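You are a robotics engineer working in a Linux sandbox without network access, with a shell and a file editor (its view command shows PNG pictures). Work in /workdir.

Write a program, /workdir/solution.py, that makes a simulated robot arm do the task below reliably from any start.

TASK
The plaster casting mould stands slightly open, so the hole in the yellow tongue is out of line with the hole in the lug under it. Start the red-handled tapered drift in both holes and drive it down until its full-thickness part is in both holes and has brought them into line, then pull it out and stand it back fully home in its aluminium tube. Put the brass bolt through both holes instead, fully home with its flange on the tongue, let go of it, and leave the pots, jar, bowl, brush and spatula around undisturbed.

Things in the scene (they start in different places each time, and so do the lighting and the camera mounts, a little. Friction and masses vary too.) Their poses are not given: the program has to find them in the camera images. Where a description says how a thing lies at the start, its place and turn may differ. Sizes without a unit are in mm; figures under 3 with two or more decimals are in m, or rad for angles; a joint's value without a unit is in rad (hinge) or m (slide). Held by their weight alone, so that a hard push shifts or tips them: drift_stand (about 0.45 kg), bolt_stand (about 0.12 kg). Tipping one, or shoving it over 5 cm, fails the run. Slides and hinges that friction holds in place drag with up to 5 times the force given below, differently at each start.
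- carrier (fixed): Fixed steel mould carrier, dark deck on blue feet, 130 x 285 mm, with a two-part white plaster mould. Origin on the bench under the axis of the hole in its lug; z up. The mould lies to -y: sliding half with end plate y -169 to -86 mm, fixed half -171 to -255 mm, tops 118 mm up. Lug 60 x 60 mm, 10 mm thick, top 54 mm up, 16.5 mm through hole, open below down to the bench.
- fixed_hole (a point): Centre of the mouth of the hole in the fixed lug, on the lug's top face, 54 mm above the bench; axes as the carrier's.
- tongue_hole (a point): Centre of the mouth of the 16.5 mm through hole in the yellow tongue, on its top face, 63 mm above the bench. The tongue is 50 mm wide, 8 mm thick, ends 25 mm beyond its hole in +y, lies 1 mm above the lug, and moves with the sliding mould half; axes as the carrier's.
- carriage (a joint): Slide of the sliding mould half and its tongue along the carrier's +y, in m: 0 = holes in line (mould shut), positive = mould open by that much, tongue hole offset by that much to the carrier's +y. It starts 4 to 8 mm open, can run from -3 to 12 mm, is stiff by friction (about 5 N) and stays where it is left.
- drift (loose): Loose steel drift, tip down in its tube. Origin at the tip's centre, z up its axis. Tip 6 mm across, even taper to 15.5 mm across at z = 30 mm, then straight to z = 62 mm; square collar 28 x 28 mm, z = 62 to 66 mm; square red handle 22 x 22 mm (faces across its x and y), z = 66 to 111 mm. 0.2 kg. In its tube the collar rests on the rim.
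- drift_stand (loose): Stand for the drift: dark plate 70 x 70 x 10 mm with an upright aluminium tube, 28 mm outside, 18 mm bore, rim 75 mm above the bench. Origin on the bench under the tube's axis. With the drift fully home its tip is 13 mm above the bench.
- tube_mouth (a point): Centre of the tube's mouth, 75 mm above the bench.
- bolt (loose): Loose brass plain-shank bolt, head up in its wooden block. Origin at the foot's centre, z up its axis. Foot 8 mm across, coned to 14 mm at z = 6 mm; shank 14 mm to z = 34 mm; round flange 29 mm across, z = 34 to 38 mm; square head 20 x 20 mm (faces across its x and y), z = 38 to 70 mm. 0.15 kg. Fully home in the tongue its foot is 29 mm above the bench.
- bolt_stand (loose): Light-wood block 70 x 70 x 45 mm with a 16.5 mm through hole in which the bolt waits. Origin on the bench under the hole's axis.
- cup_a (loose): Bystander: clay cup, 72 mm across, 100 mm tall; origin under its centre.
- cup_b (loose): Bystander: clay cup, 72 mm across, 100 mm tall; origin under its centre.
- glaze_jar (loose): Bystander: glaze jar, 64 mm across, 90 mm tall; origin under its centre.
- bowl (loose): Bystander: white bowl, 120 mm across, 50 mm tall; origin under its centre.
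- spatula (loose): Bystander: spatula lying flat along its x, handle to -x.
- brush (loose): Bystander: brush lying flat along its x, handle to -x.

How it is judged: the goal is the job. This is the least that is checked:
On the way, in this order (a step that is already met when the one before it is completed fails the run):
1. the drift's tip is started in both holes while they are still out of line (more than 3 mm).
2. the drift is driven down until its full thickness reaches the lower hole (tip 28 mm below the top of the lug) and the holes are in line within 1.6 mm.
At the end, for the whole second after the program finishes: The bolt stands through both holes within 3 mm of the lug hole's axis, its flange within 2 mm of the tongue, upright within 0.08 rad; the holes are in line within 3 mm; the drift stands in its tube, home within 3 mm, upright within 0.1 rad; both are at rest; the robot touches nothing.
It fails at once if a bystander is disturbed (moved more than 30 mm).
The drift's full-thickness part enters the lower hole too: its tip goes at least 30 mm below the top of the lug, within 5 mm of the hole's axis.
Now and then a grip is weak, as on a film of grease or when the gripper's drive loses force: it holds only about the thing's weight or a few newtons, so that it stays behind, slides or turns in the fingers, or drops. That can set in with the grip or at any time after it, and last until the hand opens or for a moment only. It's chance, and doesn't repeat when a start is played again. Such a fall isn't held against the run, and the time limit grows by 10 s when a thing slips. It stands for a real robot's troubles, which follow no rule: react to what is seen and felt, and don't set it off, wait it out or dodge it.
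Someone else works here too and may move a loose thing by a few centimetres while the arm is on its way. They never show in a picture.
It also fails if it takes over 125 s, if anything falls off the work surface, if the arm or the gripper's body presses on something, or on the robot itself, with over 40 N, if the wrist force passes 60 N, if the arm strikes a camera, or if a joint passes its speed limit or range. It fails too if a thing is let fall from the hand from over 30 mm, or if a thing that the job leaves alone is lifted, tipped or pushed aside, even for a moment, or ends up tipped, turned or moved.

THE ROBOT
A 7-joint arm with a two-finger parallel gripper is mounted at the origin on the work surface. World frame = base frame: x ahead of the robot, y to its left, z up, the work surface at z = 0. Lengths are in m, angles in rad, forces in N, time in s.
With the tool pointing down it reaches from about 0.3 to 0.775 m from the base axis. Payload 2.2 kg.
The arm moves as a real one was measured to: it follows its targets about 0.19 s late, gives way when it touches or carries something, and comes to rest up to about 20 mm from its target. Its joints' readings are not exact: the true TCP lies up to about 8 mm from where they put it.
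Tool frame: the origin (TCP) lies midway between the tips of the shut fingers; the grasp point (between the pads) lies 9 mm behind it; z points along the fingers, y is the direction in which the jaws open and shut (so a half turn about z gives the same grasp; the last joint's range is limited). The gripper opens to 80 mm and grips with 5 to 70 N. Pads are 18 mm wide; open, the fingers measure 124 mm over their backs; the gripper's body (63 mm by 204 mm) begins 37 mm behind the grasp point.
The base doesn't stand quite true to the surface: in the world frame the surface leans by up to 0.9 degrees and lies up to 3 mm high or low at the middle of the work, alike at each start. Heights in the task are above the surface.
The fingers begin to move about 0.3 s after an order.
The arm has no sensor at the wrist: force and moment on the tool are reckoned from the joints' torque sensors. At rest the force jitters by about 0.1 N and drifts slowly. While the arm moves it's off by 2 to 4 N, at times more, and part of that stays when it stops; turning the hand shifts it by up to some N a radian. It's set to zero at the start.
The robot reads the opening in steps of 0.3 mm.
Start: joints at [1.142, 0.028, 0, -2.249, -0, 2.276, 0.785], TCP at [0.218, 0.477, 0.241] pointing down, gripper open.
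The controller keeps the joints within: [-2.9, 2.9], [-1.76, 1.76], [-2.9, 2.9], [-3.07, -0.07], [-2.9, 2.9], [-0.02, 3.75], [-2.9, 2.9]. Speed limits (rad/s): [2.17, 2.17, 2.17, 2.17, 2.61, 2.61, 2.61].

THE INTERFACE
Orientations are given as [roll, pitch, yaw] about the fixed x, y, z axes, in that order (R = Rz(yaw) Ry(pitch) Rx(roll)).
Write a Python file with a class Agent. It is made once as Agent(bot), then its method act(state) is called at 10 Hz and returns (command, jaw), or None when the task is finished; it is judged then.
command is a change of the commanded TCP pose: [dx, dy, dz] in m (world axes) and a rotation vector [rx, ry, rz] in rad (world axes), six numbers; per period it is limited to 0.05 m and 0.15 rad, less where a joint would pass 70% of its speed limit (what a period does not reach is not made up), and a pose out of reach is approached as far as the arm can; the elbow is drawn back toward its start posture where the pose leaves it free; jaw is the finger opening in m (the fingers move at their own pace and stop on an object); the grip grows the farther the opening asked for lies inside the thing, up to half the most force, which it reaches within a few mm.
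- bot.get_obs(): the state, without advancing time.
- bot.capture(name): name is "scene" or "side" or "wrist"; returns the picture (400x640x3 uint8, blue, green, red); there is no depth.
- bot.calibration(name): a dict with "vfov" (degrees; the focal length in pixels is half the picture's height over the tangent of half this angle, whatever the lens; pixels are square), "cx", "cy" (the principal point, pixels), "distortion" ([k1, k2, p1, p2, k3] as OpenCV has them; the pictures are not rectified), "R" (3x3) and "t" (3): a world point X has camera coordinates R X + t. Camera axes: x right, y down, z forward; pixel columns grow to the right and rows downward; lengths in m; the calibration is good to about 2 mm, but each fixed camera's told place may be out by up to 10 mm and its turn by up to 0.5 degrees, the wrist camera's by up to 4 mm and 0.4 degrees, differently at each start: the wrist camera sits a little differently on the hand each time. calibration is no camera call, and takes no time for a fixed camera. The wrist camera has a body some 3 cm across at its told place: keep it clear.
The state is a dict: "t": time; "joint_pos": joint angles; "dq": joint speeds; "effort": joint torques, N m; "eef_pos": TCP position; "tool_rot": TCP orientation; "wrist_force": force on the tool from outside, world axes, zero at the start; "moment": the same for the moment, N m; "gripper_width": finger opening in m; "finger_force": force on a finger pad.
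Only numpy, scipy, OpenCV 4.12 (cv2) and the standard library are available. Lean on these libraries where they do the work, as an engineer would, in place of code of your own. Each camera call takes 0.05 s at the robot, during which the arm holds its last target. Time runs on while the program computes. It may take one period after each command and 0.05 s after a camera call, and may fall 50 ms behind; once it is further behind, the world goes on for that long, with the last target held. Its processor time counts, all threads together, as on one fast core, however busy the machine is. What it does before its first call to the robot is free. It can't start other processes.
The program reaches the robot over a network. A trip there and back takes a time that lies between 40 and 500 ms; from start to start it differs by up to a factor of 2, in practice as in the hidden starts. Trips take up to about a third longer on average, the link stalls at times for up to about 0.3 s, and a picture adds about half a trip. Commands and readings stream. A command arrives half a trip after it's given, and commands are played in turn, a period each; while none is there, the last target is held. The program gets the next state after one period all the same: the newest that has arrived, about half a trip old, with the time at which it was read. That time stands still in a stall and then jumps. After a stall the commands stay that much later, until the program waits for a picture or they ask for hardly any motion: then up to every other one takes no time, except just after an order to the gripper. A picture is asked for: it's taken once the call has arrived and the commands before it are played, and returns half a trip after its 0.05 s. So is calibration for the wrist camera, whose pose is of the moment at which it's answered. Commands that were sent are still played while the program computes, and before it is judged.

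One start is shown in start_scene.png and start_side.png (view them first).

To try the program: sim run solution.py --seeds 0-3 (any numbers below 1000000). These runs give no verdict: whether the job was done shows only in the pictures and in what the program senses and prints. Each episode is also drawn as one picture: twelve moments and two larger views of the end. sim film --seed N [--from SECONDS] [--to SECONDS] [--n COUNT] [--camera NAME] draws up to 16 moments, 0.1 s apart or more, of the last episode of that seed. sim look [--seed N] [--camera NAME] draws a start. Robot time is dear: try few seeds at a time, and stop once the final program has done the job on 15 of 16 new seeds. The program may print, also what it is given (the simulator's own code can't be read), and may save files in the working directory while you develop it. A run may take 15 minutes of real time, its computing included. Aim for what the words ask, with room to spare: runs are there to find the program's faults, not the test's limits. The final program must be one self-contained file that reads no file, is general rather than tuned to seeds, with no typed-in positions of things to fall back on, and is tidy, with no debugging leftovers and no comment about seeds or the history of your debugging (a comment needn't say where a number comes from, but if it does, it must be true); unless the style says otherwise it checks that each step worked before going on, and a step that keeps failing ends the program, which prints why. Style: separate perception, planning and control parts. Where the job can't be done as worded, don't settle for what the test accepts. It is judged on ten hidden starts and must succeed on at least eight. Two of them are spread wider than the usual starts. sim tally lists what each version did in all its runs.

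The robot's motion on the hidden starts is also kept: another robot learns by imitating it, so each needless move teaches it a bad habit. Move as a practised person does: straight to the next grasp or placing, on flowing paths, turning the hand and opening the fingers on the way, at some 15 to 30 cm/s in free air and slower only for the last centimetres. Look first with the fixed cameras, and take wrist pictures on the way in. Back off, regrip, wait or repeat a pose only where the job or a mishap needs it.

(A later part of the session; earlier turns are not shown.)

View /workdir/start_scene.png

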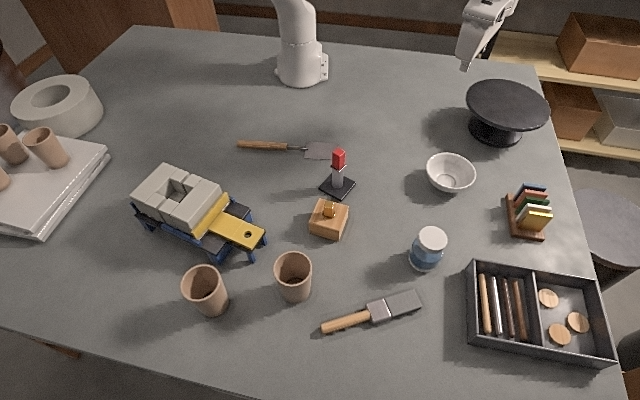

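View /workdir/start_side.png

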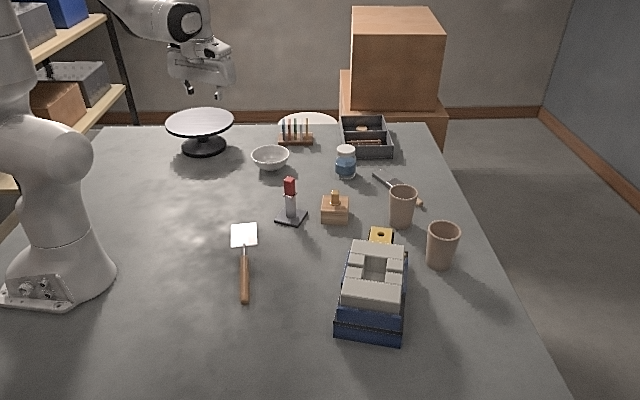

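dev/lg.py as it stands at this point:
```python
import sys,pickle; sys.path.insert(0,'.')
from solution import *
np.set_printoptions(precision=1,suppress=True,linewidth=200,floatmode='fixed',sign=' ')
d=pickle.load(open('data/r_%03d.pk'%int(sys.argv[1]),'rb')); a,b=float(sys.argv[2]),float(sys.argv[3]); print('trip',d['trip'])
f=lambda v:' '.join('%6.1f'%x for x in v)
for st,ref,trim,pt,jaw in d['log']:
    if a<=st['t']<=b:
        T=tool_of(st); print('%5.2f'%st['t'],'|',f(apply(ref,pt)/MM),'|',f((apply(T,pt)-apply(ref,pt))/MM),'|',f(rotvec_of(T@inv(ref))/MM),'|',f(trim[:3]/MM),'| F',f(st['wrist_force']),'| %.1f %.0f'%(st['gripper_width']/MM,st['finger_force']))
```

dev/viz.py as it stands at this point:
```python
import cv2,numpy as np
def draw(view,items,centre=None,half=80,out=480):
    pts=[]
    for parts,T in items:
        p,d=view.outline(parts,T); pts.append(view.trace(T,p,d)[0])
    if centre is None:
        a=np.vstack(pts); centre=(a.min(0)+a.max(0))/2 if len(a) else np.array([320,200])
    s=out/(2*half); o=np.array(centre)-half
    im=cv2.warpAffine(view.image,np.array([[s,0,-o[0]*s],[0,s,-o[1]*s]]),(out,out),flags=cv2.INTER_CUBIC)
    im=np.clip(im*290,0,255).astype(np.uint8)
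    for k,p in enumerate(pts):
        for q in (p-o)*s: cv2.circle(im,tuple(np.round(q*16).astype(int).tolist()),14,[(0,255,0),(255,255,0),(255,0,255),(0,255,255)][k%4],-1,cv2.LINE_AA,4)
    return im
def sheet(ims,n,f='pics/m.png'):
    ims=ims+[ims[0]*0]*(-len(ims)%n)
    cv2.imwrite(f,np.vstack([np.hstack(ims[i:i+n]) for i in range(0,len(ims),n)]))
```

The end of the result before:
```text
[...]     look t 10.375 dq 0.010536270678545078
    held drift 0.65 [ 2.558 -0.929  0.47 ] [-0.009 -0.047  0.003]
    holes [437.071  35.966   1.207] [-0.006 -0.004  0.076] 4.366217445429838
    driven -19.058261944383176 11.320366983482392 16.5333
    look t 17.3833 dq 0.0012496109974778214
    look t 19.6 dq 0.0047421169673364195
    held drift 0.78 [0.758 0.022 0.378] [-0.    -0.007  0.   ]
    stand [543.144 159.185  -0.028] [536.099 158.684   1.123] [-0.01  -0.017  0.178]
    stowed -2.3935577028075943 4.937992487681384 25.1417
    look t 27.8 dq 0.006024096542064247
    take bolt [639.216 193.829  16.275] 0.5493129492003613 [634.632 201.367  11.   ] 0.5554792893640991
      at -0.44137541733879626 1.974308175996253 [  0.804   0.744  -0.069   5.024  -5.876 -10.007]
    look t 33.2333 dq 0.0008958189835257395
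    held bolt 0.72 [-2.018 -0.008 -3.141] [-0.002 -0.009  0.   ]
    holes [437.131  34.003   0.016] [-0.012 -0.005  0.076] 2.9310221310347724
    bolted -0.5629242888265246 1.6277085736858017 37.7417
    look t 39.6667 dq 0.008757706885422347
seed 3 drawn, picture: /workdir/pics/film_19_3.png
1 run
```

View /workdir/pics/film_19_3.png

```bash
cd /workdir; python3 dev/lg.py 0 4 26; cat > dev/wp.py <<'E'
import sys,pickle,cv2,numpy as np
from viz import sheet
ims=[]
for k in sys.argv[1:]:
    d=pickle.load(open('data/r_%03d.pk'%int(k),'rb'))
    for p in d['pics'][2:]:
        ims.append(cv2.resize(p['im'][110:400,200:490],(500,500),interpolation=cv2.INTER_CUBIC) if p['name']=='wrist' else cv2.resize(p['im'][:,120:520],(500,500)))
sheet(ims,4)
E
python3 dev/wp.py 0
```

View /workdir/pics/m.png

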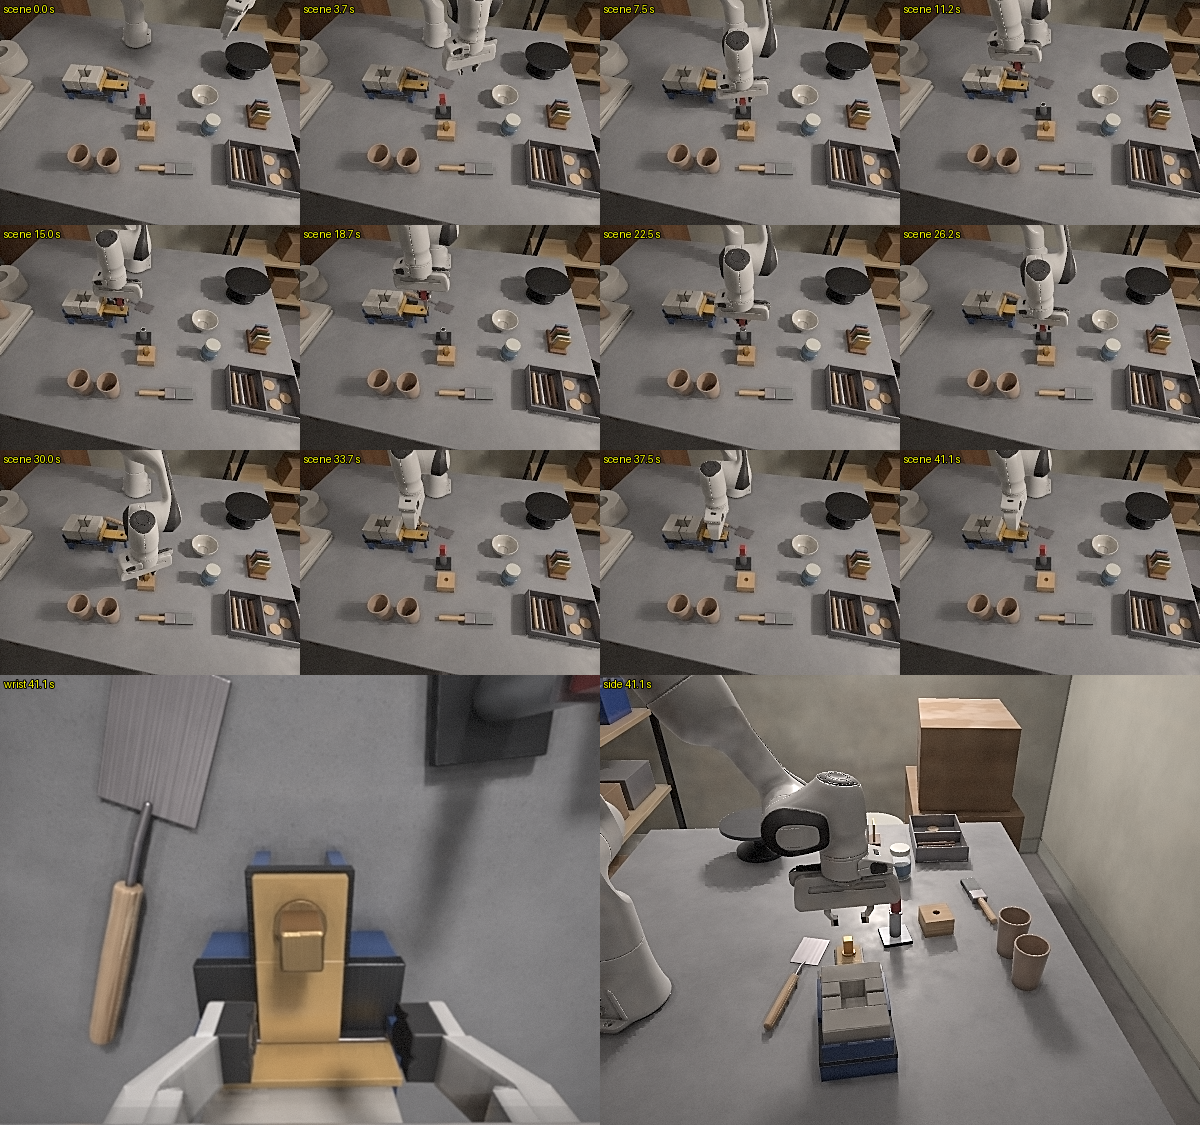

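```text
trip 0.1583
 4.03 |  536.3  164.6  157.0 |  -39.3   27.4   11.5 |  -11.0    2.4   86.5 |    0.0    0.0    0.0 | F   -2.2   -0.8   -0.7 | 46.0 0
 4.13 |  536.3  164.6  157.0 |  -26.8   15.7    7.9 |  -11.7    1.9   53.7 |    0.0    0.0    0.0 | F   -0.9   -0.7   -1.4 | 46.0 0
 4.23 |  536.3  164.6  157.0 |  -16.5    6.2    4.7 |  -13.2    1.0   27.7 |    0.0    0.0    0.0 | F   -0.8   -0.6   -1.4 | 46.0 0
 4.34 |  536.2  163.8  152.0 |   -8.4   -0.4    7.0 |  -15.6   -0.1   10.7 |    2.9    1.4    0.6 | F   -1.7   -1.5   -0.8 | 46.0 0
 5.15 |  536.1  162.1  147.0 |   -2.6    0.7    9.4 |   -9.5    1.4    8.7 |    2.8    1.6    0.6 | F   -1.0   -1.1   -1.6 | 46.0 0
 5.25 |  536.0  160.2  142.0 |   -2.5    2.6   14.4 |   -9.5    1.4   13.4 |    2.8    1.6    0.4 | F   -1.0   -0.7   -1.8 | 46.0 0
 5.34 |  535.9  159.0  137.0 |   -2.4    3.9   19.4 |   -9.4    1.4   16.4 |    2.8    1.5    0.2 | F   -1.0   -0.7   -1.8 | 46.0 0
 5.44 |  535.9  158.9  132.0 |   -2.4    4.0   24.4 |   -9.4    1.4   16.7 |    3.9    2.1    0.2 | F   -0.9   -0.8   -1.8 | 46.0 0
 5.54 |  535.9  158.9  126.0 |   -2.3    4.1   30.2 |   -8.7    1.8   16.5 |    4.6    2.5    0.3 | F   -0.7   -0.8   -1.8 | 46.0 0
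 5.64 |  535.9  158.9  120.0 |   -1.8    3.8   34.5 |   -6.3    1.5   14.2 |    4.8    2.7    0.3 | F    0.1   -1.4   -1.0 | 46.0 0
 5.75 |  535.9  158.9  114.0 |   -0.8    2.4   36.5 |   -5.4    1.1   10.5 |    4.4    3.0    0.1 | F    0.2   -1.2    0.5 | 46.0 0
 5.84 |  535.9  158.9  108.0 |   -0.0    0.7   37.7 |   -5.7    1.2    7.0 |    4.3    3.3   -0.0 | F   -1.3   -1.3   -0.2 | 46.0 0
 5.95 |  535.9  158.9  102.0 |    0.6   -0.6   37.4 |   -5.9    1.6    3.7 |    4.2    3.4   -0.1 | F    0.9   -1.5   -0.8 | 46.0 0
 6.05 |  535.9  158.9   96.0 |    1.0   -0.7   37.5 |   -5.2    1.6    2.1 |    4.0    3.4    0.0 | F   -0.0   -0.2    0.6 | 46.0 0
 6.14 |  535.9  158.9   90.0 |    1.2   -0.3   38.2 |   -4.5    1.4    1.6 |    3.7    3.4    0.1 | F   -0.1   -0.8    0.4 | 46.0 0
 6.23 |  535.9  158.9   87.1 |    1.2    0.2   35.6 |   -4.0    1.3    1.7 |    3.5    3.3    0.1 | F   -0.6   -1.9    1.7 | 46.0 0
 6.34 |  535.9  158.9   87.1 |    1.2    0.7   29.0 |   -3.5    1.2    1.9 |    3.3    3.1    0.1 | F    0.2   -1.3   -0.8 | 46.0 0
 6.44 |  535.9  158.9   87.1 |    1.1    1.1   22.9 |   -3.0    1.1    2.0 |    3.1    2.8    0.1 | F   -0.4   -0.8    0.9 | 46.0 0
 6.54 |  535.9  158.9   87.1 |    1.0    1.3   16.9 |   -2.6    1.0    1.9 |    2.9    2.5    0.1 | F    0.0   -1.0    1.1 | 46.0 0
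 6.64 |  535.9  158.9   87.1 |    0.9    1.3   10.9 |   -2.2    0.9    1.7 |    2.8    2.3    0.1 | F   -0.1   -0.7    0.3 | 46.0 0
 6.75 |  535.9  158.9   87.1 |    0.6    1.1    4.9 |   -1.9    1.4    1.4 |    2.7    2.2    0.1 | F    0.4   -1.2    0.1 | 46.0 0
 6.84 |  535.9  158.9   87.1 |    0.3    1.0    1.3 |   -1.5    2.6    1.1 |    2.8    2.0    0.1 | F   -1.4   -0.9   -0.9 | 46.0 0
 6.94 |  535.9  158.9   87.1 |    0.0    0.9   -0.4 |   -0.5    3.7    0.4 |    2.8    2.0    0.1 | F   -0.7   -1.2   -0.5 | 46.0 0
 7.05 |  535.9  158.9   87.1 |    0.1    0.9   -0.5 |    1.3    3.9   -0.4 |    2.8    2.0    0.1 | F   -0.6   -1.6    0.1 | 46.0 0
 7.14 |  535.9  158.9   87.1 |    0.1    0.9   -0.6 |    2.8    4.1   -1.1 |    2.8    2.0    0.1 | F   -0.6   -1.9   -0.1 | 46.0 0
 7.23 |  535.9  158.9   87.1 |    0.2    0.9   -0.7 |    4.2    4.5   -1.7 |    2.8    2.0    0.1 | F    0.2   -1.9   -0.1 | 46.0 0
 7.32 |  535.9  158.9   87.1 |    0.2    0.9   -0.8 |    5.5    4.7   -2.2 |    2.8    2.0    0.1 | F   -0.5   -1.8   -0.3 | 46.0 0
 7.44 |  535.9  158.9   87.1 |    0.2    1.0   -0.8 |    7.4    5.2   -3.0 |    2.8    2.0    0.1 | F   -0.9   -1.8   -0.5 | 46.0 0
 7.55 |  535.9  158.9   87.1 |    0.2    1.1   -0.9 |    8.9    5.5   -3.5 |    2.8    2.0    0.1 | F   -0.3   -2.0   -0.6 | 46.0 0
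 7.63 |  535.9  158.9   87.1 |    0.1    1.2   -1.0 |   10.1    5.8   -3.8 |    2.8    2.0    0.1 | F   -0.0   -2.2   -0.3 | 42.6 0
 7.75 |  535.9  158.9   87.1 |    0.1    1.4   -1.0 |   11.6    6.2   -4.1 |    2.8    2.0    0.1 | F    0.1   -1.7   -0.2 | 32.0 0
 7.84 |  535.9  158.9   87.1 |    0.1    1.4   -1.1 |   12.5    6.4   -4.3 |    2.8    2.0    0.1 | F    0.6   -3.0    0.2 | 23.0 1
 7.94 |  535.3  158.8   21.1 |   -0.2    2.1   -6.9 |   13.1    6.3   -4.3 |    2.8    2.0    0.1 | F   -0.1   -1.9    0.3 | 22.0 35
 8.05 |  535.3  158.8   36.2 |   -0.1    2.1  -22.1 |   13.4    6.4   -3.2 |    2.8    2.0    0.1 | F   -0.5   -1.9    1.3 | 22.0 35
 8.14 |  535.3  158.8   56.9 |   -0.1    2.1  -42.7 |   13.6    6.5   -2.1 |    2.8    2.0    0.1 | F   -0.9   -2.0    1.0 | 22.0 35
 8.24 |  535.3  158.8   79.3 |   -0.1    2.2  -65.2 |   13.8    6.6   -1.0 |    2.8    2.0    0.1 | F   -0.8   -2.1    0.7 | 22.0 35
 8.34 |  535.3  158.8   99.8 |   -0.0    2.2  -85.7 |   14.0    6.6    0.1 |    2.8    2.0    0.1 | F   -0.8   -2.3    1.0 | 22.0 35
 8.44 |  534.3  157.5  114.6 |    1.1    3.5 -100.4 |   14.1    6.3    3.5 |    2.8    2.0    0.1 | F   -0.3   -2.0   -2.2 | 22.0 35
 8.55 |  527.2  148.7  120.0 |    9.2   12.2 -104.9 |   13.5    4.0   21.7 |    2.8    2.0    0.1 | F   -1.5   -2.1   -5.4 | 22.0 35
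 8.64 |  514.8  133.4  120.0 |   23.7   27.7  -99.9 |   13.8   -1.3   51.7 |    2.8    2.0    0.1 | F   -0.8   -1.4   -7.4 | 22.0 35
 8.74 |  499.2  114.1  120.0 |   41.2   47.9  -86.4 |   14.2   -1.3   89.4 |    2.8    2.0    0.1 | F   -2.3   -0.7   -6.7 | 22.0 35
 8.84 |  482.1   93.0  120.0 |   60.4   70.2  -65.1 |   15.9   -1.9  127.9 |    2.8    2.0    0.1 | F   -0.3   -1.4   -6.0 | 22.0 35
 8.93 |  465.7   72.6  120.0 |   79.2   91.7  -42.4 |   19.0   -7.0  164.0 |    2.8    2.0    0.1 | F    1.2   -0.3   -4.6 | 22.0 35
 9.04 |  451.7   55.4  120.0 |   93.3  108.1  -19.3 |   22.4  -12.6  189.8 |    2.8    2.0    0.1 | F   -0.0   -0.6   -5.1 | 22.0 35
 9.14 |  442.3   43.7  116.8 |  100.3  114.4   -3.8 |   24.5  -17.2  196.8 |    2.8    2.0    0.1 | F    1.2    0.7   -2.8 | 22.0 35
 9.23 |  439.2   39.9  108.1 |   95.1  106.5    7.0 |   23.6  -12.4  182.7 |    2.8    2.0    0.1 | F    2.0    1.2   -2.4 | 22.0 35
 9.34 |  439.2   39.9  103.0 |   78.3   84.9    9.1 |   18.6    6.7  149.3 |    2.8    2.0    0.1 | F    0.6   -0.2   -4.3 | 22.0 35
 9.44 |  439.2   39.9  103.0 |   61.3   61.4    6.5 |   14.6   20.1  113.5 |    2.8    2.0    0.1 | F    1.2    0.1   -4.6 | 22.0 35
 9.55 |  439.2   39.9  103.0 |   43.2   36.8    5.8 |   12.7   26.2   75.2 |    2.8    2.0    0.1 | F    0.8   -1.0   -4.8 | 22.0 35
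 9.64 |  439.2   39.9  103.0 |   29.1   19.6    6.3 |   13.3   27.2   47.4 |    2.8    2.0    0.1 | F    0.5   -0.4   -4.8 | 22.0 35
 9.74 |  439.2   39.9  103.0 |   16.6    7.3    5.8 |   16.1   23.9   25.3 |    2.8    2.0    0.1 | F    0.3   -2.5   -2.6 | 22.0 35
 9.84 |  441.6   36.7   98.5 |    8.6    4.8    7.3 |   18.7   16.1   14.9 |   -0.7   -0.4    4.2 | F    0.0   -1.5   -3.7 | 22.0 35
10.63 |  440.7   36.1   93.5 |    3.4    6.5    5.9 |   18.3    6.5   13.1 |   -0.7   -0.3    4.2 | F   -0.1   -2.1   -3.4 | 22.0 35
10.72 |  439.5   35.4   88.5 |    4.5    7.3   10.9 |   18.6   -4.2   13.0 |   -0.8   -0.7    3.7 | F   -0.0   -2.1   -3.6 | 22.0 35
10.84 |  438.3   34.6   83.5 |    5.7    8.1   15.9 |   18.9  -14.7   12.8 |   -0.8   -0.9    3.3 | F   -0.1   -2.1   -3.6 | 22.0 35
10.94 |  437.4   34.1   78.5 |    6.6    8.6   20.9 |   19.1  -22.6   12.6 |   -1.8   -2.3    4.1 | F   -0.1   -1.9   -3.8 | 22.0 35
11.03 |  437.2   33.9   73.5 |    7.8    7.2   25.6 |   13.2  -30.1    7.7 |   -2.8   -2.7    4.4 | F    0.5   -1.8   -3.8 | 22.0 35
11.12 |  437.2   33.9   73.5 |    7.2    4.7   24.0 |    6.2  -33.7    1.2 |   -3.2   -2.5    4.4 | F    1.0   -0.3   -2.9 | 22.0 35
11.24 |  437.2   33.9   73.5 |    3.9    2.8   21.0 |    4.7  -29.5   -2.2 |   -2.4   -1.9    4.1 | F   -0.2   -0.9   -3.4 | 22.0 35
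11.33 |  437.2   33.9   73.5 |    1.6    1.6   18.1 |    3.6  -23.3   -4.3 |   -1.7   -1.9    3.9 | F    0.9   -0.4   -3.2 | 22.0 35
11.44 |  437.2   33.9   73.2 |   -0.3    0.1   14.0 |    1.7  -15.7   -6.7 |   -1.3   -1.8    3.9 | F   -0.4   -0.2   -3.4 | 22.0 35
11.54 |  437.2   33.9   71.0 |   -1.4   -1.4   11.4 |   -0.0  -11.2   -9.0 |   -1.1   -1.3    3.9 | F    0.0   -1.4   -2.3 | 22.0 35
11.63 |  437.2   33.9   68.8 |   -2.2   -2.2    9.6 |   -1.4   -8.0  -10.1 |   -0.6   -0.6    3.9 | F   -0.6   -1.2   -2.1 | 22.0 35
11.72 |  437.2   33.9   66.6 |   -2.7   -2.3    9.2 |   -2.3   -5.8   -9.9 |    0.1   -0.2    3.8 | F   -0.8   -1.7   -3.1 | 22.0 35
11.83 |  437.2   33.9   64.4 |   -2.8   -1.9   10.3 |   -2.7   -5.2   -8.7 |    0.7   -0.1    3.5 | F   -0.5   -2.0   -3.0 | 22.0 35
11.93 |  437.2   33.9   62.2 |   -2.6   -1.5   12.5 |   -2.7   -5.8   -7.9 |    1.1    0.0    3.3 | F    0.2   -1.2   -3.2 | 22.0 35
12.03 |  437.2   33.9   60.6 |   -2.3   -1.3   14.0 |   -2.6   -6.8   -7.3 |    1.5    0.2    3.2 | F   -0.2   -1.4   -3.1 | 22.0 35
12.13 |  437.2   33.9   60.0 |   -2.0   -1.0   14.0 |   -2.7   -7.8   -6.6 |    1.8    0.4    3.2 | F    0.2   -1.3   -3.6 | 22.0 35
12.23 |  437.2   33.9   58.3 |   -1.8   -0.6   14.0 |   -3.1   -8.2   -5.5 |    2.2    0.4    3.3 | F    0.2   -2.2   -2.8 | 22.0 35
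12.34 |  437.2   33.9   56.1 |   -1.6   -0.2   13.6 |   -3.7   -8.2   -4.4 |    2.5    0.3    3.3 | F   -0.2   -1.8   -2.1 | 22.0 35
12.43 |  437.2   33.9   53.9 |   -1.5   -0.2   13.3 |   -4.3   -7.8   -3.9 |    2.8    0.3    3.3 | F   -0.6   -1.6   -2.2 | 22.0 35
12.54 |  437.2   33.9   51.7 |   -1.6   -0.2   12.5 |   -4.9   -6.9   -3.6 |    2.8    0.3    3.3 | F   -0.2   -0.6   -3.0 | 22.0 35
12.64 |  437.2   33.9   49.5 |   -1.8   -0.2   12.5 |   -5.4   -5.7   -3.3 |    2.8    0.3    3.3 | F    0.5   -2.0   -3.3 | 22.0 35
12.73 |  437.2   33.9   47.3 |   -2.0   -0.2   13.3 |   -5.7   -4.8   -3.0 |    2.8    0.3    3.3 | F   -0.6   -2.4   -2.6 | 22.0 35
12.84 |  437.2   33.9   45.2 |   -1.9   -0.2   14.0 |   -5.9   -4.8   -2.9 |    2.8    0.3    3.3 | F   -0.7   -0.7   -1.4 | 22.0 35
12.94 |  437.2   33.9   43.7 |   -1.8   -0.3   14.0 |   -6.1   -4.8   -3.1 |    2.8    0.3    3.3 | F    0.4   -1.3   -3.0 | 22.0 35
13.03 |  437.2   33.9   42.0 |   -1.7   -0.4   14.0 |   -6.3   -4.8   -3.2 |    2.8    0.3    3.3 | F   -0.3   -0.8   -3.0 | 22.0 35
13.13 |  437.2   33.9   39.8 |   -1.6   -0.5   14.0 |   -6.6   -5.0   -3.2 |    2.8    0.3    3.3 | F   -0.4   -1.6   -2.2 | 22.0 35
13.24 |  437.2   33.9   37.6 |   -1.3   -0.2   13.8 |   -6.9   -5.6   -2.4 |    2.8    0.3    3.3 | F    0.1   -1.8   -2.5 | 22.0 35
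13.33 |  437.2   33.8   35.4 |   -1.2    0.0   14.0 |   -7.1   -5.9   -1.9 |    2.8    0.3    3.3 | F   -0.3   -0.2   -3.2 | 22.0 35
13.43 |  437.2   33.4   33.4 |   -1.1    0.6   14.0 |   -7.3   -6.2   -1.3 |    2.8    0.3    3.3 | F    0.5   -1.0   -1.9 | 22.0 35
13.53 |  437.2   33.0   31.7 |   -1.0    1.2   14.0 |   -7.4   -6.5   -0.7 |    2.8    0.3    3.3 | F    0.7    0.1   -2.2 | 22.0 35
13.63 |  437.3   32.7   30.1 |   -1.0    1.7   14.0 |   -7.5   -6.8   -0.2 |    2.8    0.3    3.3 | F    1.2    0.0   -2.2 | 22.0 35
13.72 |  437.3   32.4   28.5 |   -0.9    2.2   14.0 |   -7.5   -7.1    0.2 |    2.8    0.3    3.3 | F    0.1   -0.6   -2.5 | 22.0 35
13.82 |  437.3   32.0   26.8 |   -0.9    2.8   14.0 |   -7.6   -7.4    0.8 |    2.8    0.3    3.3 | F    0.2   -0.2   -1.0 | 22.0 35
13.93 |  437.3   31.7   24.6 |   -0.8    3.4   14.0 |   -7.7   -7.7    1.5 |    2.8    0.3    3.3 | F    0.4    0.6   -1.0 | 22.0 35
14.03 |  437.3   31.7   22.6 |   -0.7    3.6   14.0 |   -7.8   -8.2    2.1 |    2.8    0.3    3.3 | F   -0.2    0.6   -0.8 | 22.0 35
14.13 |  437.3   31.7   21.7 |   -0.3    3.6   14.0 |   -7.6   -9.5    2.1 |    2.8    0.3    3.3 | F   -1.3    1.0    1.2 | 22.0 35
14.23 |  437.3   31.7   21.7 |   -0.3    3.6   14.0 |   -7.5   -9.7    2.0 |    2.8    0.3    3.3 | F   -1.5    1.4    1.4 | 22.0 35
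14.33 |  437.3   31.7   21.5 |   -0.2    3.6   14.0 |   -7.4  -10.0    2.0 |    2.8    0.3    3.3 | F   -1.6    1.5    2.2 | 22.0 35
14.43 |  437.3   31.7   21.2 |    0.0    3.7   14.0 |   -7.2  -10.7    1.9 |    2.8    0.3    3.3 | F   -2.0    0.4    4.1 | 22.0 35
14.53 |  437.3   31.7   20.9 |    0.2    3.7   14.0 |   -7.0  -11.3    1.9 |    2.8    0.3    3.3 | F   -3.6    1.3    5.8 | 22.0 35
14.63 |  437.3   31.7   20.8 |    0.3    3.7   14.0 |   -6.9  -11.6    1.9 |    2.8    0.3    3.3 | F   -4.6    1.2    6.1 | 22.0 35
14.73 |  437.3   31.7   20.8 |    0.3    3.7   14.0 |   -6.8  -11.7    1.8 |    2.8    0.3    3.3 | F   -4.6    1.4    6.3 | 22.0 35
14.84 |  437.3   31.7   20.8 |    0.3    3.7   14.0 |   -6.7  -11.7    1.7 |    2.8    0.3    3.3 | F   -4.7    1.2    6.2 | 22.0 35
14.93 |  437.3   31.7   20.8 |    0.3    3.8   14.0 |   -6.6  -11.7    1.7 |    2.8    0.3    3.3 | F   -4.8    1.2    6.5 | 22.0 35
15.03 |  437.3   31.7   20.7 |    0.4    3.8   14.0 |   -6.5  -11.8    1.7 |    2.8    0.3    3.3 | F   -5.1    0.9    6.3 | 22.0 35
15.14 |  437.3   31.7   20.6 |    0.4    3.7   14.0 |   -6.4  -11.8    1.5 |    2.8    0.3    3.3 | F   -4.8    0.7    6.6 | 22.0 35
15.23 |  437.3   31.7   20.5 |    0.4    3.7   14.0 |   -6.3  -11.8    1.4 |    2.8    0.3    3.3 | F   -4.6    0.7    6.9 | 22.0 35
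15.33 |  437.3   31.7   20.5 |    0.4    3.7   14.0 |   -6.2  -11.8    1.4 |    2.8    0.3    3.3 | F   -4.6    0.8    7.0 | 22.0 35
15.43 |  437.3   31.7   20.5 |    0.4    3.7   14.0 |   -6.2  -11.8    1.4 |    2.8    0.3    3.3 | F   -4.5    0.8    7.0 | 22.0 35
15.54 |  437.3   31.7   20.5 |    0.4    3.7   14.0 |   -6.1  -11.8    1.3 |    2.8    0.3    3.3 | F   -4.5    0.7    6.9 | 22.0 35
15.63 |  437.3   31.7   20.5 |    0.4    3.7   14.0 |   -6.0  -11.8    1.2 |    2.8    0.3    3.3 | F   -4.4    0.9    7.3 | 22.0 35
15.74 |  437.3   31.7   20.5 |    0.4    3.7   14.0 |   -5.9  -11.8    1.2 |    2.8    0.3    3.3 | F   -4.1    0.9    7.0 | 22.0 35
15.83 |  437.3   31.7   20.4 |    0.4    3.7   14.0 |   -5.8  -11.8    1.1 |    2.8    0.3    3.3 | F   -3.9    0.5    7.5 | 22.0 35
15.93 |  437.3   31.7   20.3 |    0.4    3.7   14.0 |   -5.8  -11.8    1.1 |    2.8    0.3    3.3 | F   -4.0    0.5    7.7 | 22.0 35
16.03 |  437.3   31.7   20.3 |    0.4    3.7   14.0 |   -5.7  -11.8    1.0 |    2.8    0.3    3.3 | F   -4.0    0.4    7.5 | 22.0 35
16.13 |  437.3   31.7   20.3 |    0.4    3.7   14.0 |   -5.6  -11.8    0.9 |    2.8    0.3    3.3 | F   -3.9    0.3    7.4 | 22.0 35
16.23 |  437.3   31.7   20.3 |    0.4    3.7   14.0 |   -5.6  -11.8    0.9 |    2.8    0.3    3.3 | F   -3.9    0.3    7.6 | 22.0 35
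16.34 |  437.3   31.7   20.3 |    0.4    3.7   14.0 |   -5.5  -11.8    0.9 |    2.8    0.3    3.3 | F   -4.0    0.3    7.6 | 22.0 35
16.43 |  437.3   31.7   20.3 |    0.4    3.7   14.0 |   -5.5  -11.8    0.8 |    2.8    0.3    3.3 | F   -4.1    0.3    7.8 | 22.0 35
16.53 |  437.3   31.7   20.3 |    0.4    3.7   14.0 |   -5.4  -11.8    0.8 |    2.8    0.3    3.3 | F   -4.1    0.3    7.7 | 22.0 35
16.63 |  437.3   31.7   20.3 |    0.4    3.7   14.0 |   -5.4  -11.8    0.8 |    2.8    0.3    3.3 | F   -4.2    0.4    7.6 | 22.0 35
16.73 |  437.3   31.7   20.3 |    0.4    3.7   13.9 |   -5.3  -11.7    0.7 |    2.8    0.3    3.3 | F   -4.3    0.2    7.4 | 22.0 35
16.83 |  437.3   31.7   26.1 |    0.4    3.7    8.0 |   -5.3  -11.8    0.6 |    3.3   -3.8  -10.6 | F   -4.5    0.1    7.3 | 22.0 35
17.48 |  437.3   31.7   41.2 |    0.4    3.7   -7.1 |   -5.0  -11.7    0.5 |    3.3   -3.8  -10.6 | F   -4.5    0.4    7.6 | 22.0 35
17.57 |  437.3   31.7   61.5 |    0.4    3.7  -27.4 |   -5.0  -11.7    0.5 |    3.3   -3.8  -10.6 | F   -4.5    0.5    7.6 | 22.0 35
17.68 |  437.3   31.7   83.4 |    0.4    3.7  -49.3 |   -5.0  -11.7    0.5 |    3.3   -3.8  -10.6 | F   -4.5    0.4    7.7 | 22.0 35
17.77 |  438.3   32.9  102.9 |   -0.6    2.4  -68.8 |   -5.0  -11.3    0.5 |    3.3   -3.8  -10.6 | F   -4.5    0.5    7.6 | 22.0 35
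17.88 |  445.3   42.0  116.3 |   -8.0   -7.1  -83.5 |   -5.2   -6.9   -0.5 |    3.3   -3.8  -10.6 | F   -2.0    3.1    4.9 | 22.0 35
17.98 |  457.6   57.9  120.0 |  -20.4  -23.4  -89.1 |   -5.4    1.0   -1.6 |    3.3   -3.8  -10.6 | F   -1.8    3.1    3.3 | 22.0 35
18.07 |  473.2   78.1  120.0 |  -36.1  -43.6  -88.9 |   -5.5    9.3   -1.8 |    3.3   -3.8  -10.6 | F   -1.0    2.4   -6.1 | 22.0 35
18.18 |  490.3  100.1  120.0 |  -52.8  -65.8  -84.5 |   -6.1   24.2   -2.2 |    3.3   -3.8  -10.6 | F   -0.8   -1.2   -6.6 | 22.0 35
18.27 |  507.0  121.7  120.0 |  -66.9  -88.5  -70.3 |   -6.1   38.3   -5.8 |    3.3   -3.8  -10.6 | F   -1.4   -0.2   -6.0 | 22.0 35
18.38 |  521.4  140.3  120.0 |  -75.7 -106.9  -48.0 |   -4.9   39.9   -7.1 |    3.3   -3.8  -10.6 | F   -0.4   -2.9   -4.5 | 22.0 35
18.48 |  531.7  153.5  120.0 |  -77.5 -115.8  -29.3 |   -3.1   28.0   -1.1 |    3.3   -3.8  -10.6 | F   -0.5   -3.1   -4.8 | 22.0 35
18.57 |  535.8  158.9  117.8 |  -71.1 -109.9  -13.5 |   -1.8   11.4    1.8 |    3.3   -3.8  -10.6 | F   -0.7   -2.8   -4.5 | 22.0 35
18.68 |  535.9  158.9  116.1 |  -59.7  -91.5   -5.1 |    0.1   -3.1    2.3 |    3.3   -3.8  -10.6 | F   -0.5   -3.6   -3.8 | 22.0 35
18.78 |  535.9  158.9  116.1 |  -45.6  -66.3   -2.8 |    4.2  -13.5    2.5 |    3.3   -3.8  -10.6 | F   -0.8   -2.6   -3.7 | 22.0 35
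18.88 |  535.9  158.9  116.1 |  -32.6  -44.4   -3.4 |    9.1  -18.3    2.6 |    3.3   -3.8  -10.6 | F   -0.5   -1.8   -3.2 | 22.0 35
18.97 |  535.9  158.9  116.1 |  -19.9  -25.5   -5.4 |   12.4  -20.7    3.2 |    3.3   -3.8  -10.6 | F   -1.6   -1.5   -3.0 | 22.0 35
19.08 |  537.0  159.0  111.5 |   -7.1   -8.9   -4.3 |   14.7  -24.1    3.9 |    0.5   -0.9    7.7 | F   -0.6   -0.3   -3.6 | 22.0 35
19.85 |  538.1  159.1  106.5 |    2.6   -1.9   -8.2 |   16.4  -25.2    2.6 |    0.4   -0.9    7.7 | F   -0.5   -2.0   -2.9 | 22.0 35
19.95 |  539.5  159.1  101.5 |    1.2   -2.0   -3.2 |   17.2  -33.3    2.5 |    0.6   -0.8    6.4 | F   -0.5   -1.8   -2.9 | 22.0 35
20.04 |  541.0  159.2   96.5 |   -0.3   -2.0    1.8 |   18.1  -41.8    2.5 |    1.2   -0.8    4.2 | F   -0.5   -1.8   -2.9 | 22.0 35
20.15 |  542.2  159.3   91.5 |   -1.5   -2.1    6.8 |   18.8  -48.7    2.5 |    0.7    0.1    5.9 | F   -0.6   -1.8   -2.9 | 22.0 35
20.25 |  542.9  159.3   86.5 |   -3.8   -2.6   12.8 |   14.1  -42.3    2.6 |    1.3    0.9    6.5 | F   -1.1   -3.2   -4.7 | 22.0 35
20.35 |  542.9  159.3   83.2 |   -4.4   -1.7   20.0 |    7.9  -30.5    1.4 |    1.4    0.9    6.6 | F   -1.1   -0.6   -4.6 | 22.0 35
20.45 |  542.9  159.3   83.2 |   -4.0   -0.3   22.4 |    6.2  -26.5    1.6 |    1.2    0.3    6.0 | F    0.0   -1.1   -5.7 | 22.0 35
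20.55 |  542.9  159.3   83.2 |   -4.2   -0.4   21.3 |    4.5  -21.9    1.6 |    1.0    0.4    6.0 | F    0.3   -1.8   -3.3 | 22.0 35
20.65 |  542.9  159.3   80.2 |   -4.4   -1.1   19.8 |    2.2  -13.5    0.3 |    1.6    0.9    6.3 | F   -0.4   -1.0   -2.2 | 22.0 35
20.74 |  542.9  159.3   77.2 |   -4.0   -1.3   17.7 |   -0.0   -4.6   -0.5 |    2.3    1.4    6.5 | F   -0.7   -1.8   -1.8 | 22.0 35
20.84 |  542.9  159.3   74.2 |   -2.8   -0.9   15.2 |   -1.6    2.4   -0.6 |    2.7    1.3    6.4 | F   -0.3   -1.8   -2.8 | 22.0 35
20.94 |  542.9  159.3   71.2 |   -2.2   -0.6   13.7 |   -3.1    8.0   -0.5 |    2.8    1.2    6.3 | F    0.7   -0.7   -2.2 | 22.0 35
21.04 |  542.9  159.3   68.2 |   -2.0   -0.7   14.2 |   -4.3   11.0   -0.6 |    3.0    1.3    6.3 | F   -0.1   -1.1   -2.1 | 22.0 35
21.15 |  542.9  159.3   65.2 |   -1.8   -0.7   16.5 |   -5.0   11.7   -0.6 |    3.3    1.6    6.3 | F   -0.8   -1.6   -2.0 | 22.0 35
21.25 |  542.9  159.3   62.2 |   -1.8   -0.6   19.0 |   -5.7   12.3   -0.2 |    3.6    1.6    6.3 | F   -0.8   -2.2   -1.5 | 22.0 35
21.35 |  542.9  159.3   59.7 |   -2.2   -0.6   20.0 |   -6.7   14.3    0.3 |    4.0    1.6    6.4 | F    0.7   -2.0   -1.8 | 22.0 35
21.46 |  542.9  159.3   57.1 |   -2.9   -0.8   20.0 |   -8.2   18.4    0.4 |    4.5    1.7    6.4 | F    0.6   -1.8   -2.1 | 22.0 35
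21.54 |  542.9  159.3   54.7 |   -3.7   -1.3   20.0 |   -9.6   22.3    0.2 |    4.5    1.7    6.4 | F    0.9   -0.9   -2.7 | 22.0 35
21.65 |  542.9  159.3   51.7 |   -4.5   -1.7   19.8 |  -11.1   26.5   -0.1 |    4.5    1.7    6.4 | F    0.5   -1.2   -2.4 | 22.0 35
21.75 |  542.9  159.3   48.7 |   -4.1   -1.5   20.0 |  -11.2   26.2    0.1 |    4.5    1.7    6.4 | F   -0.4   -0.8   -1.4 | 22.0 35
21.85 |  542.9  159.3   45.7 |   -3.8   -1.3   20.0 |  -11.2   25.6    0.2 |    4.5    1.7    6.4 | F    0.8   -0.3   -1.4 | 22.0 35
21.96 |  542.9  159.3   42.8 |   -3.2   -1.3   20.0 |  -11.0   24.2    0.1 |    4.5    1.7    6.4 | F   -0.6   -1.7   -2.2 | 22.0 35
22.05 |  542.9  159.3   40.4 |   -2.8   -1.3   20.0 |  -10.9   23.3   -0.1 |    4.5    1.7    6.4 | F    0.6   -0.8   -2.3 | 22.0 35
22.15 |  542.9  159.3   37.9 |   -2.4   -1.3   20.0 |  -10.8   22.5   -0.2 |    4.5    1.7    6.4 | F    0.4   -1.9   -2.2 | 22.0 35
22.25 |  542.9  159.3   35.4 |   -2.1   -1.1   20.0 |  -10.8   21.8    0.0 |    4.5    1.7    6.4 | F    0.4   -1.0   -2.0 | 22.0 35
22.36 |  542.9  159.3   32.4 |   -1.9   -0.9   20.0 |  -10.8   21.2    0.3 |    4.5    1.7    6.4 | F    0.0   -1.4   -1.0 | 22.0 35
22.46 |  542.9  159.3   29.6 |   -1.7   -0.7   20.0 |  -10.7   20.6    0.6 |    4.5    1.7    6.4 | F   -0.5   -0.2   -2.4 | 22.0 35
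22.56 |  542.9  159.3   26.8 |   -1.6   -0.5   20.0 |  -10.6   20.0    0.9 |    4.5    1.7    6.4 | F    0.2   -0.4   -1.8 | 22.0 35
22.65 |  542.9  159.3   24.4 |   -1.5   -0.3   20.0 |  -10.6   19.8    1.2 |    4.5    1.7    6.4 | F    0.3   -1.8   -2.4 | 22.0 35
22.76 |  542.9  159.3   21.7 |   -1.5   -0.3   20.0 |  -10.8   19.7    1.3 |    4.5    1.7    6.4 | F    1.4   -0.9   -1.8 | 22.0 35
22.85 |  542.9  159.3   19.5 |   -1.4   -0.3   20.0 |  -10.9   19.5    1.3 |    4.5    1.7    6.4 | F    1.0   -0.3   -2.7 | 22.0 35
22.95 |  542.9  159.3   16.8 |   -1.3   -0.4   20.0 |  -11.0   19.3    1.3 |    4.5    1.7    6.4 | F    2.1   -0.4   -1.3 | 22.0 35
23.05 |  542.9  159.3   14.0 |   -1.3   -0.4   20.0 |  -11.1   19.1    1.3 |    4.5    1.7    6.4 | F    1.8   -0.8   -1.7 | 22.0 35
23.15 |  542.9  159.3   11.3 |   -1.3   -0.3   20.0 |  -11.2   19.0    1.4 |    4.5    1.7    6.4 | F    0.6    0.4   -2.1 | 22.0 35
23.25 |  542.9  159.3    9.0 |   -1.3   -0.3   19.7 |  -11.3   18.9    1.5 |    4.5    1.7    6.4 | F    1.4    0.1   -1.9 | 22.0 35
23.35 |  542.9  159.3    9.0 |   -1.3   -0.3   17.2 |  -11.4   18.8    1.6 |    4.5    1.7    6.4 | F    1.1   -1.5   -1.8 | 22.0 35
23.45 |  542.9  159.3    9.0 |   -1.3   -0.3   14.8 |  -11.5   18.7    1.6 |    4.5    1.7    6.4 | F    0.9   -0.6   -2.6 | 22.0 35
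23.56 |  542.9  159.3    9.0 |   -1.2   -0.3   12.2 |  -11.6   18.5    1.7 |    4.5    1.7    6.4 | F    0.5   -0.8   -2.4 | 22.0 35
23.64 |  542.9  159.3    9.0 |   -1.2   -0.3   10.0 |  -11.6   18.2    1.7 |    4.5    1.7    6.4 | F    1.4   -0.0   -2.5 | 22.0 35
23.75 |  542.9  159.3    9.0 |   -1.2   -0.3    7.2 |  -11.7   18.2    1.8 |    4.5    1.7    6.4 | F   -0.0   -0.1   -1.7 | 22.0 35
23.85 |  542.9  159.3    9.0 |   -0.6   -0.2    6.5 |  -11.7   17.3    1.7 |    4.5    1.7    6.4 | F   -1.8   -0.6   -0.1 | 22.0 35
23.95 |  542.9  159.3    9.0 |   -0.6   -0.2    6.4 |  -11.9   17.3    1.8 |    4.5    1.7    6.4 | F   -1.7   -0.6    1.2 | 22.0 35
24.04 |  542.9  159.3    9.0 |   -0.6   -0.2    6.4 |  -12.1   17.3    1.9 |    4.5    1.7    6.4 | F   -1.5   -0.8    1.3 | 22.0 35
24.15 |  542.9  159.3    9.0 |   -0.6   -0.3    6.4 |  -12.3   17.2    2.0 |    4.5    1.7    6.4 | F   -1.6   -0.7    1.1 | 22.0 35
24.25 |  542.9  159.3    9.0 |   -0.6   -0.3    6.4 |  -12.5   17.2    2.1 |    4.5    1.7    6.4 | F   -1.8   -0.6    1.4 | 22.0 35
24.35 |  542.9  159.3    9.0 |   -0.6   -0.3    6.4 |  -12.7   17.1    2.2 |    4.5    1.7    6.4 | F   -1.8   -0.4    1.5 | 22.0 35
24.44 |  542.9  159.3    9.0 |   -0.6   -0.3    6.4 |  -12.9   17.1    2.3 |    4.5    1.7    6.4 | F   -1.8   -0.4    1.5 | 22.0 35
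24.56 |  542.9  159.3    9.0 |   -0.6   -0.3    6.4 |  -13.1   17.0    2.4 |    4.5    1.7    6.4 | F   -1.8   -0.4    1.5 | 22.0 35
24.65 |  542.9  159.3    9.0 |   -0.6   -0.3    6.4 |  -13.3   17.0    2.4 |    4.5    1.7    6.4 | F   -1.7   -0.5    1.5 | 22.0 35
24.75 |  542.9  159.3    9.0 |   -0.6   -0.3    6.4 |  -13.4   16.9    2.5 |    4.5    1.7    6.4 | F   -2.0   -0.5    1.6 | 22.0 35
24.86 |  542.9  159.3    9.0 |   -0.6   -0.3    6.4 |  -13.6   16.9    2.6 |    4.5    1.7    6.4 | F   -1.9   -0.5    1.4 | 22.0 35
24.96 |  542.9  159.3    9.0 |   -0.6   -0.3    6.4 |  -13.7   16.8    2.6 |    4.5    1.7    6.4 | F   -2.0   -0.5    1.5 | 22.0 35
25.05 |  542.9  159.3    9.0 |   -0.6   -0.4    6.4 |  -13.9   16.8    2.7 |    4.5    1.7    6.4 | F   -2.0   -0.2    1.6 | 22.0 35
25.14 |  542.7  160.3   80.1 |    0.6    0.6    6.4 |  -14.0   16.8    2.8 |    4.5    1.7    6.4 | F   -2.1   -0.2    1.7 | 22.0 35
25.25 |  542.7  160.3   80.1 |    0.6    0.6    6.4 |  -14.1   16.7    2.8 |    4.5    1.7    6.4 | F   -2.0   -0.1    1.6 | 22.0 35
25.33 |  542.7  160.3   80.1 |    0.6    0.6    6.4 |  -14.2   16.7    2.9 |    4.5    1.7    6.4 | F   -2.1   -0.3    1.7 | 22.0 35
25.46 |  542.7  160.3   80.1 |    0.6    0.6    6.4 |  -14.4   16.6    2.9 |    4.5    1.7    6.4 | F   -2.2   -0.2    1.7 | 22.0 35
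25.55 |  542.7  160.3   80.1 |    0.6    0.6    6.4 |  -14.5   16.5    3.0 |    4.5    1.7    6.4 | F   -2.2   -0.1    1.7 | 22.0 35
25.66 |  542.7  160.3   85.8 |    0.6    0.6    0.7 |  -14.6   16.5    3.1 |    4.5    1.7    6.4 | F   -2.2   -0.2    1.7 | 22.0 35
25.76 |  542.7  160.3   99.7 |    0.6    0.6  -13.3 |  -14.7   16.5    3.1 |    4.5    1.7    6.4 | F   -2.3   -0.3    1.9 | 22.0 35
25.85 |  542.7  160.3  117.2 |    0.7    0.6  -30.7 |  -14.9   16.3    3.0 |    4.5    1.7    6.4 | F   -0.3   -1.3    0.5 | 25.3 0
25.94 |  542.7  160.3  133.4 |    1.0   -0.1  -46.8 |  -15.3   15.9    2.0 |    4.5    1.7    6.4 | F   -0.2   -0.5   -0.1 | 33.6 0
```

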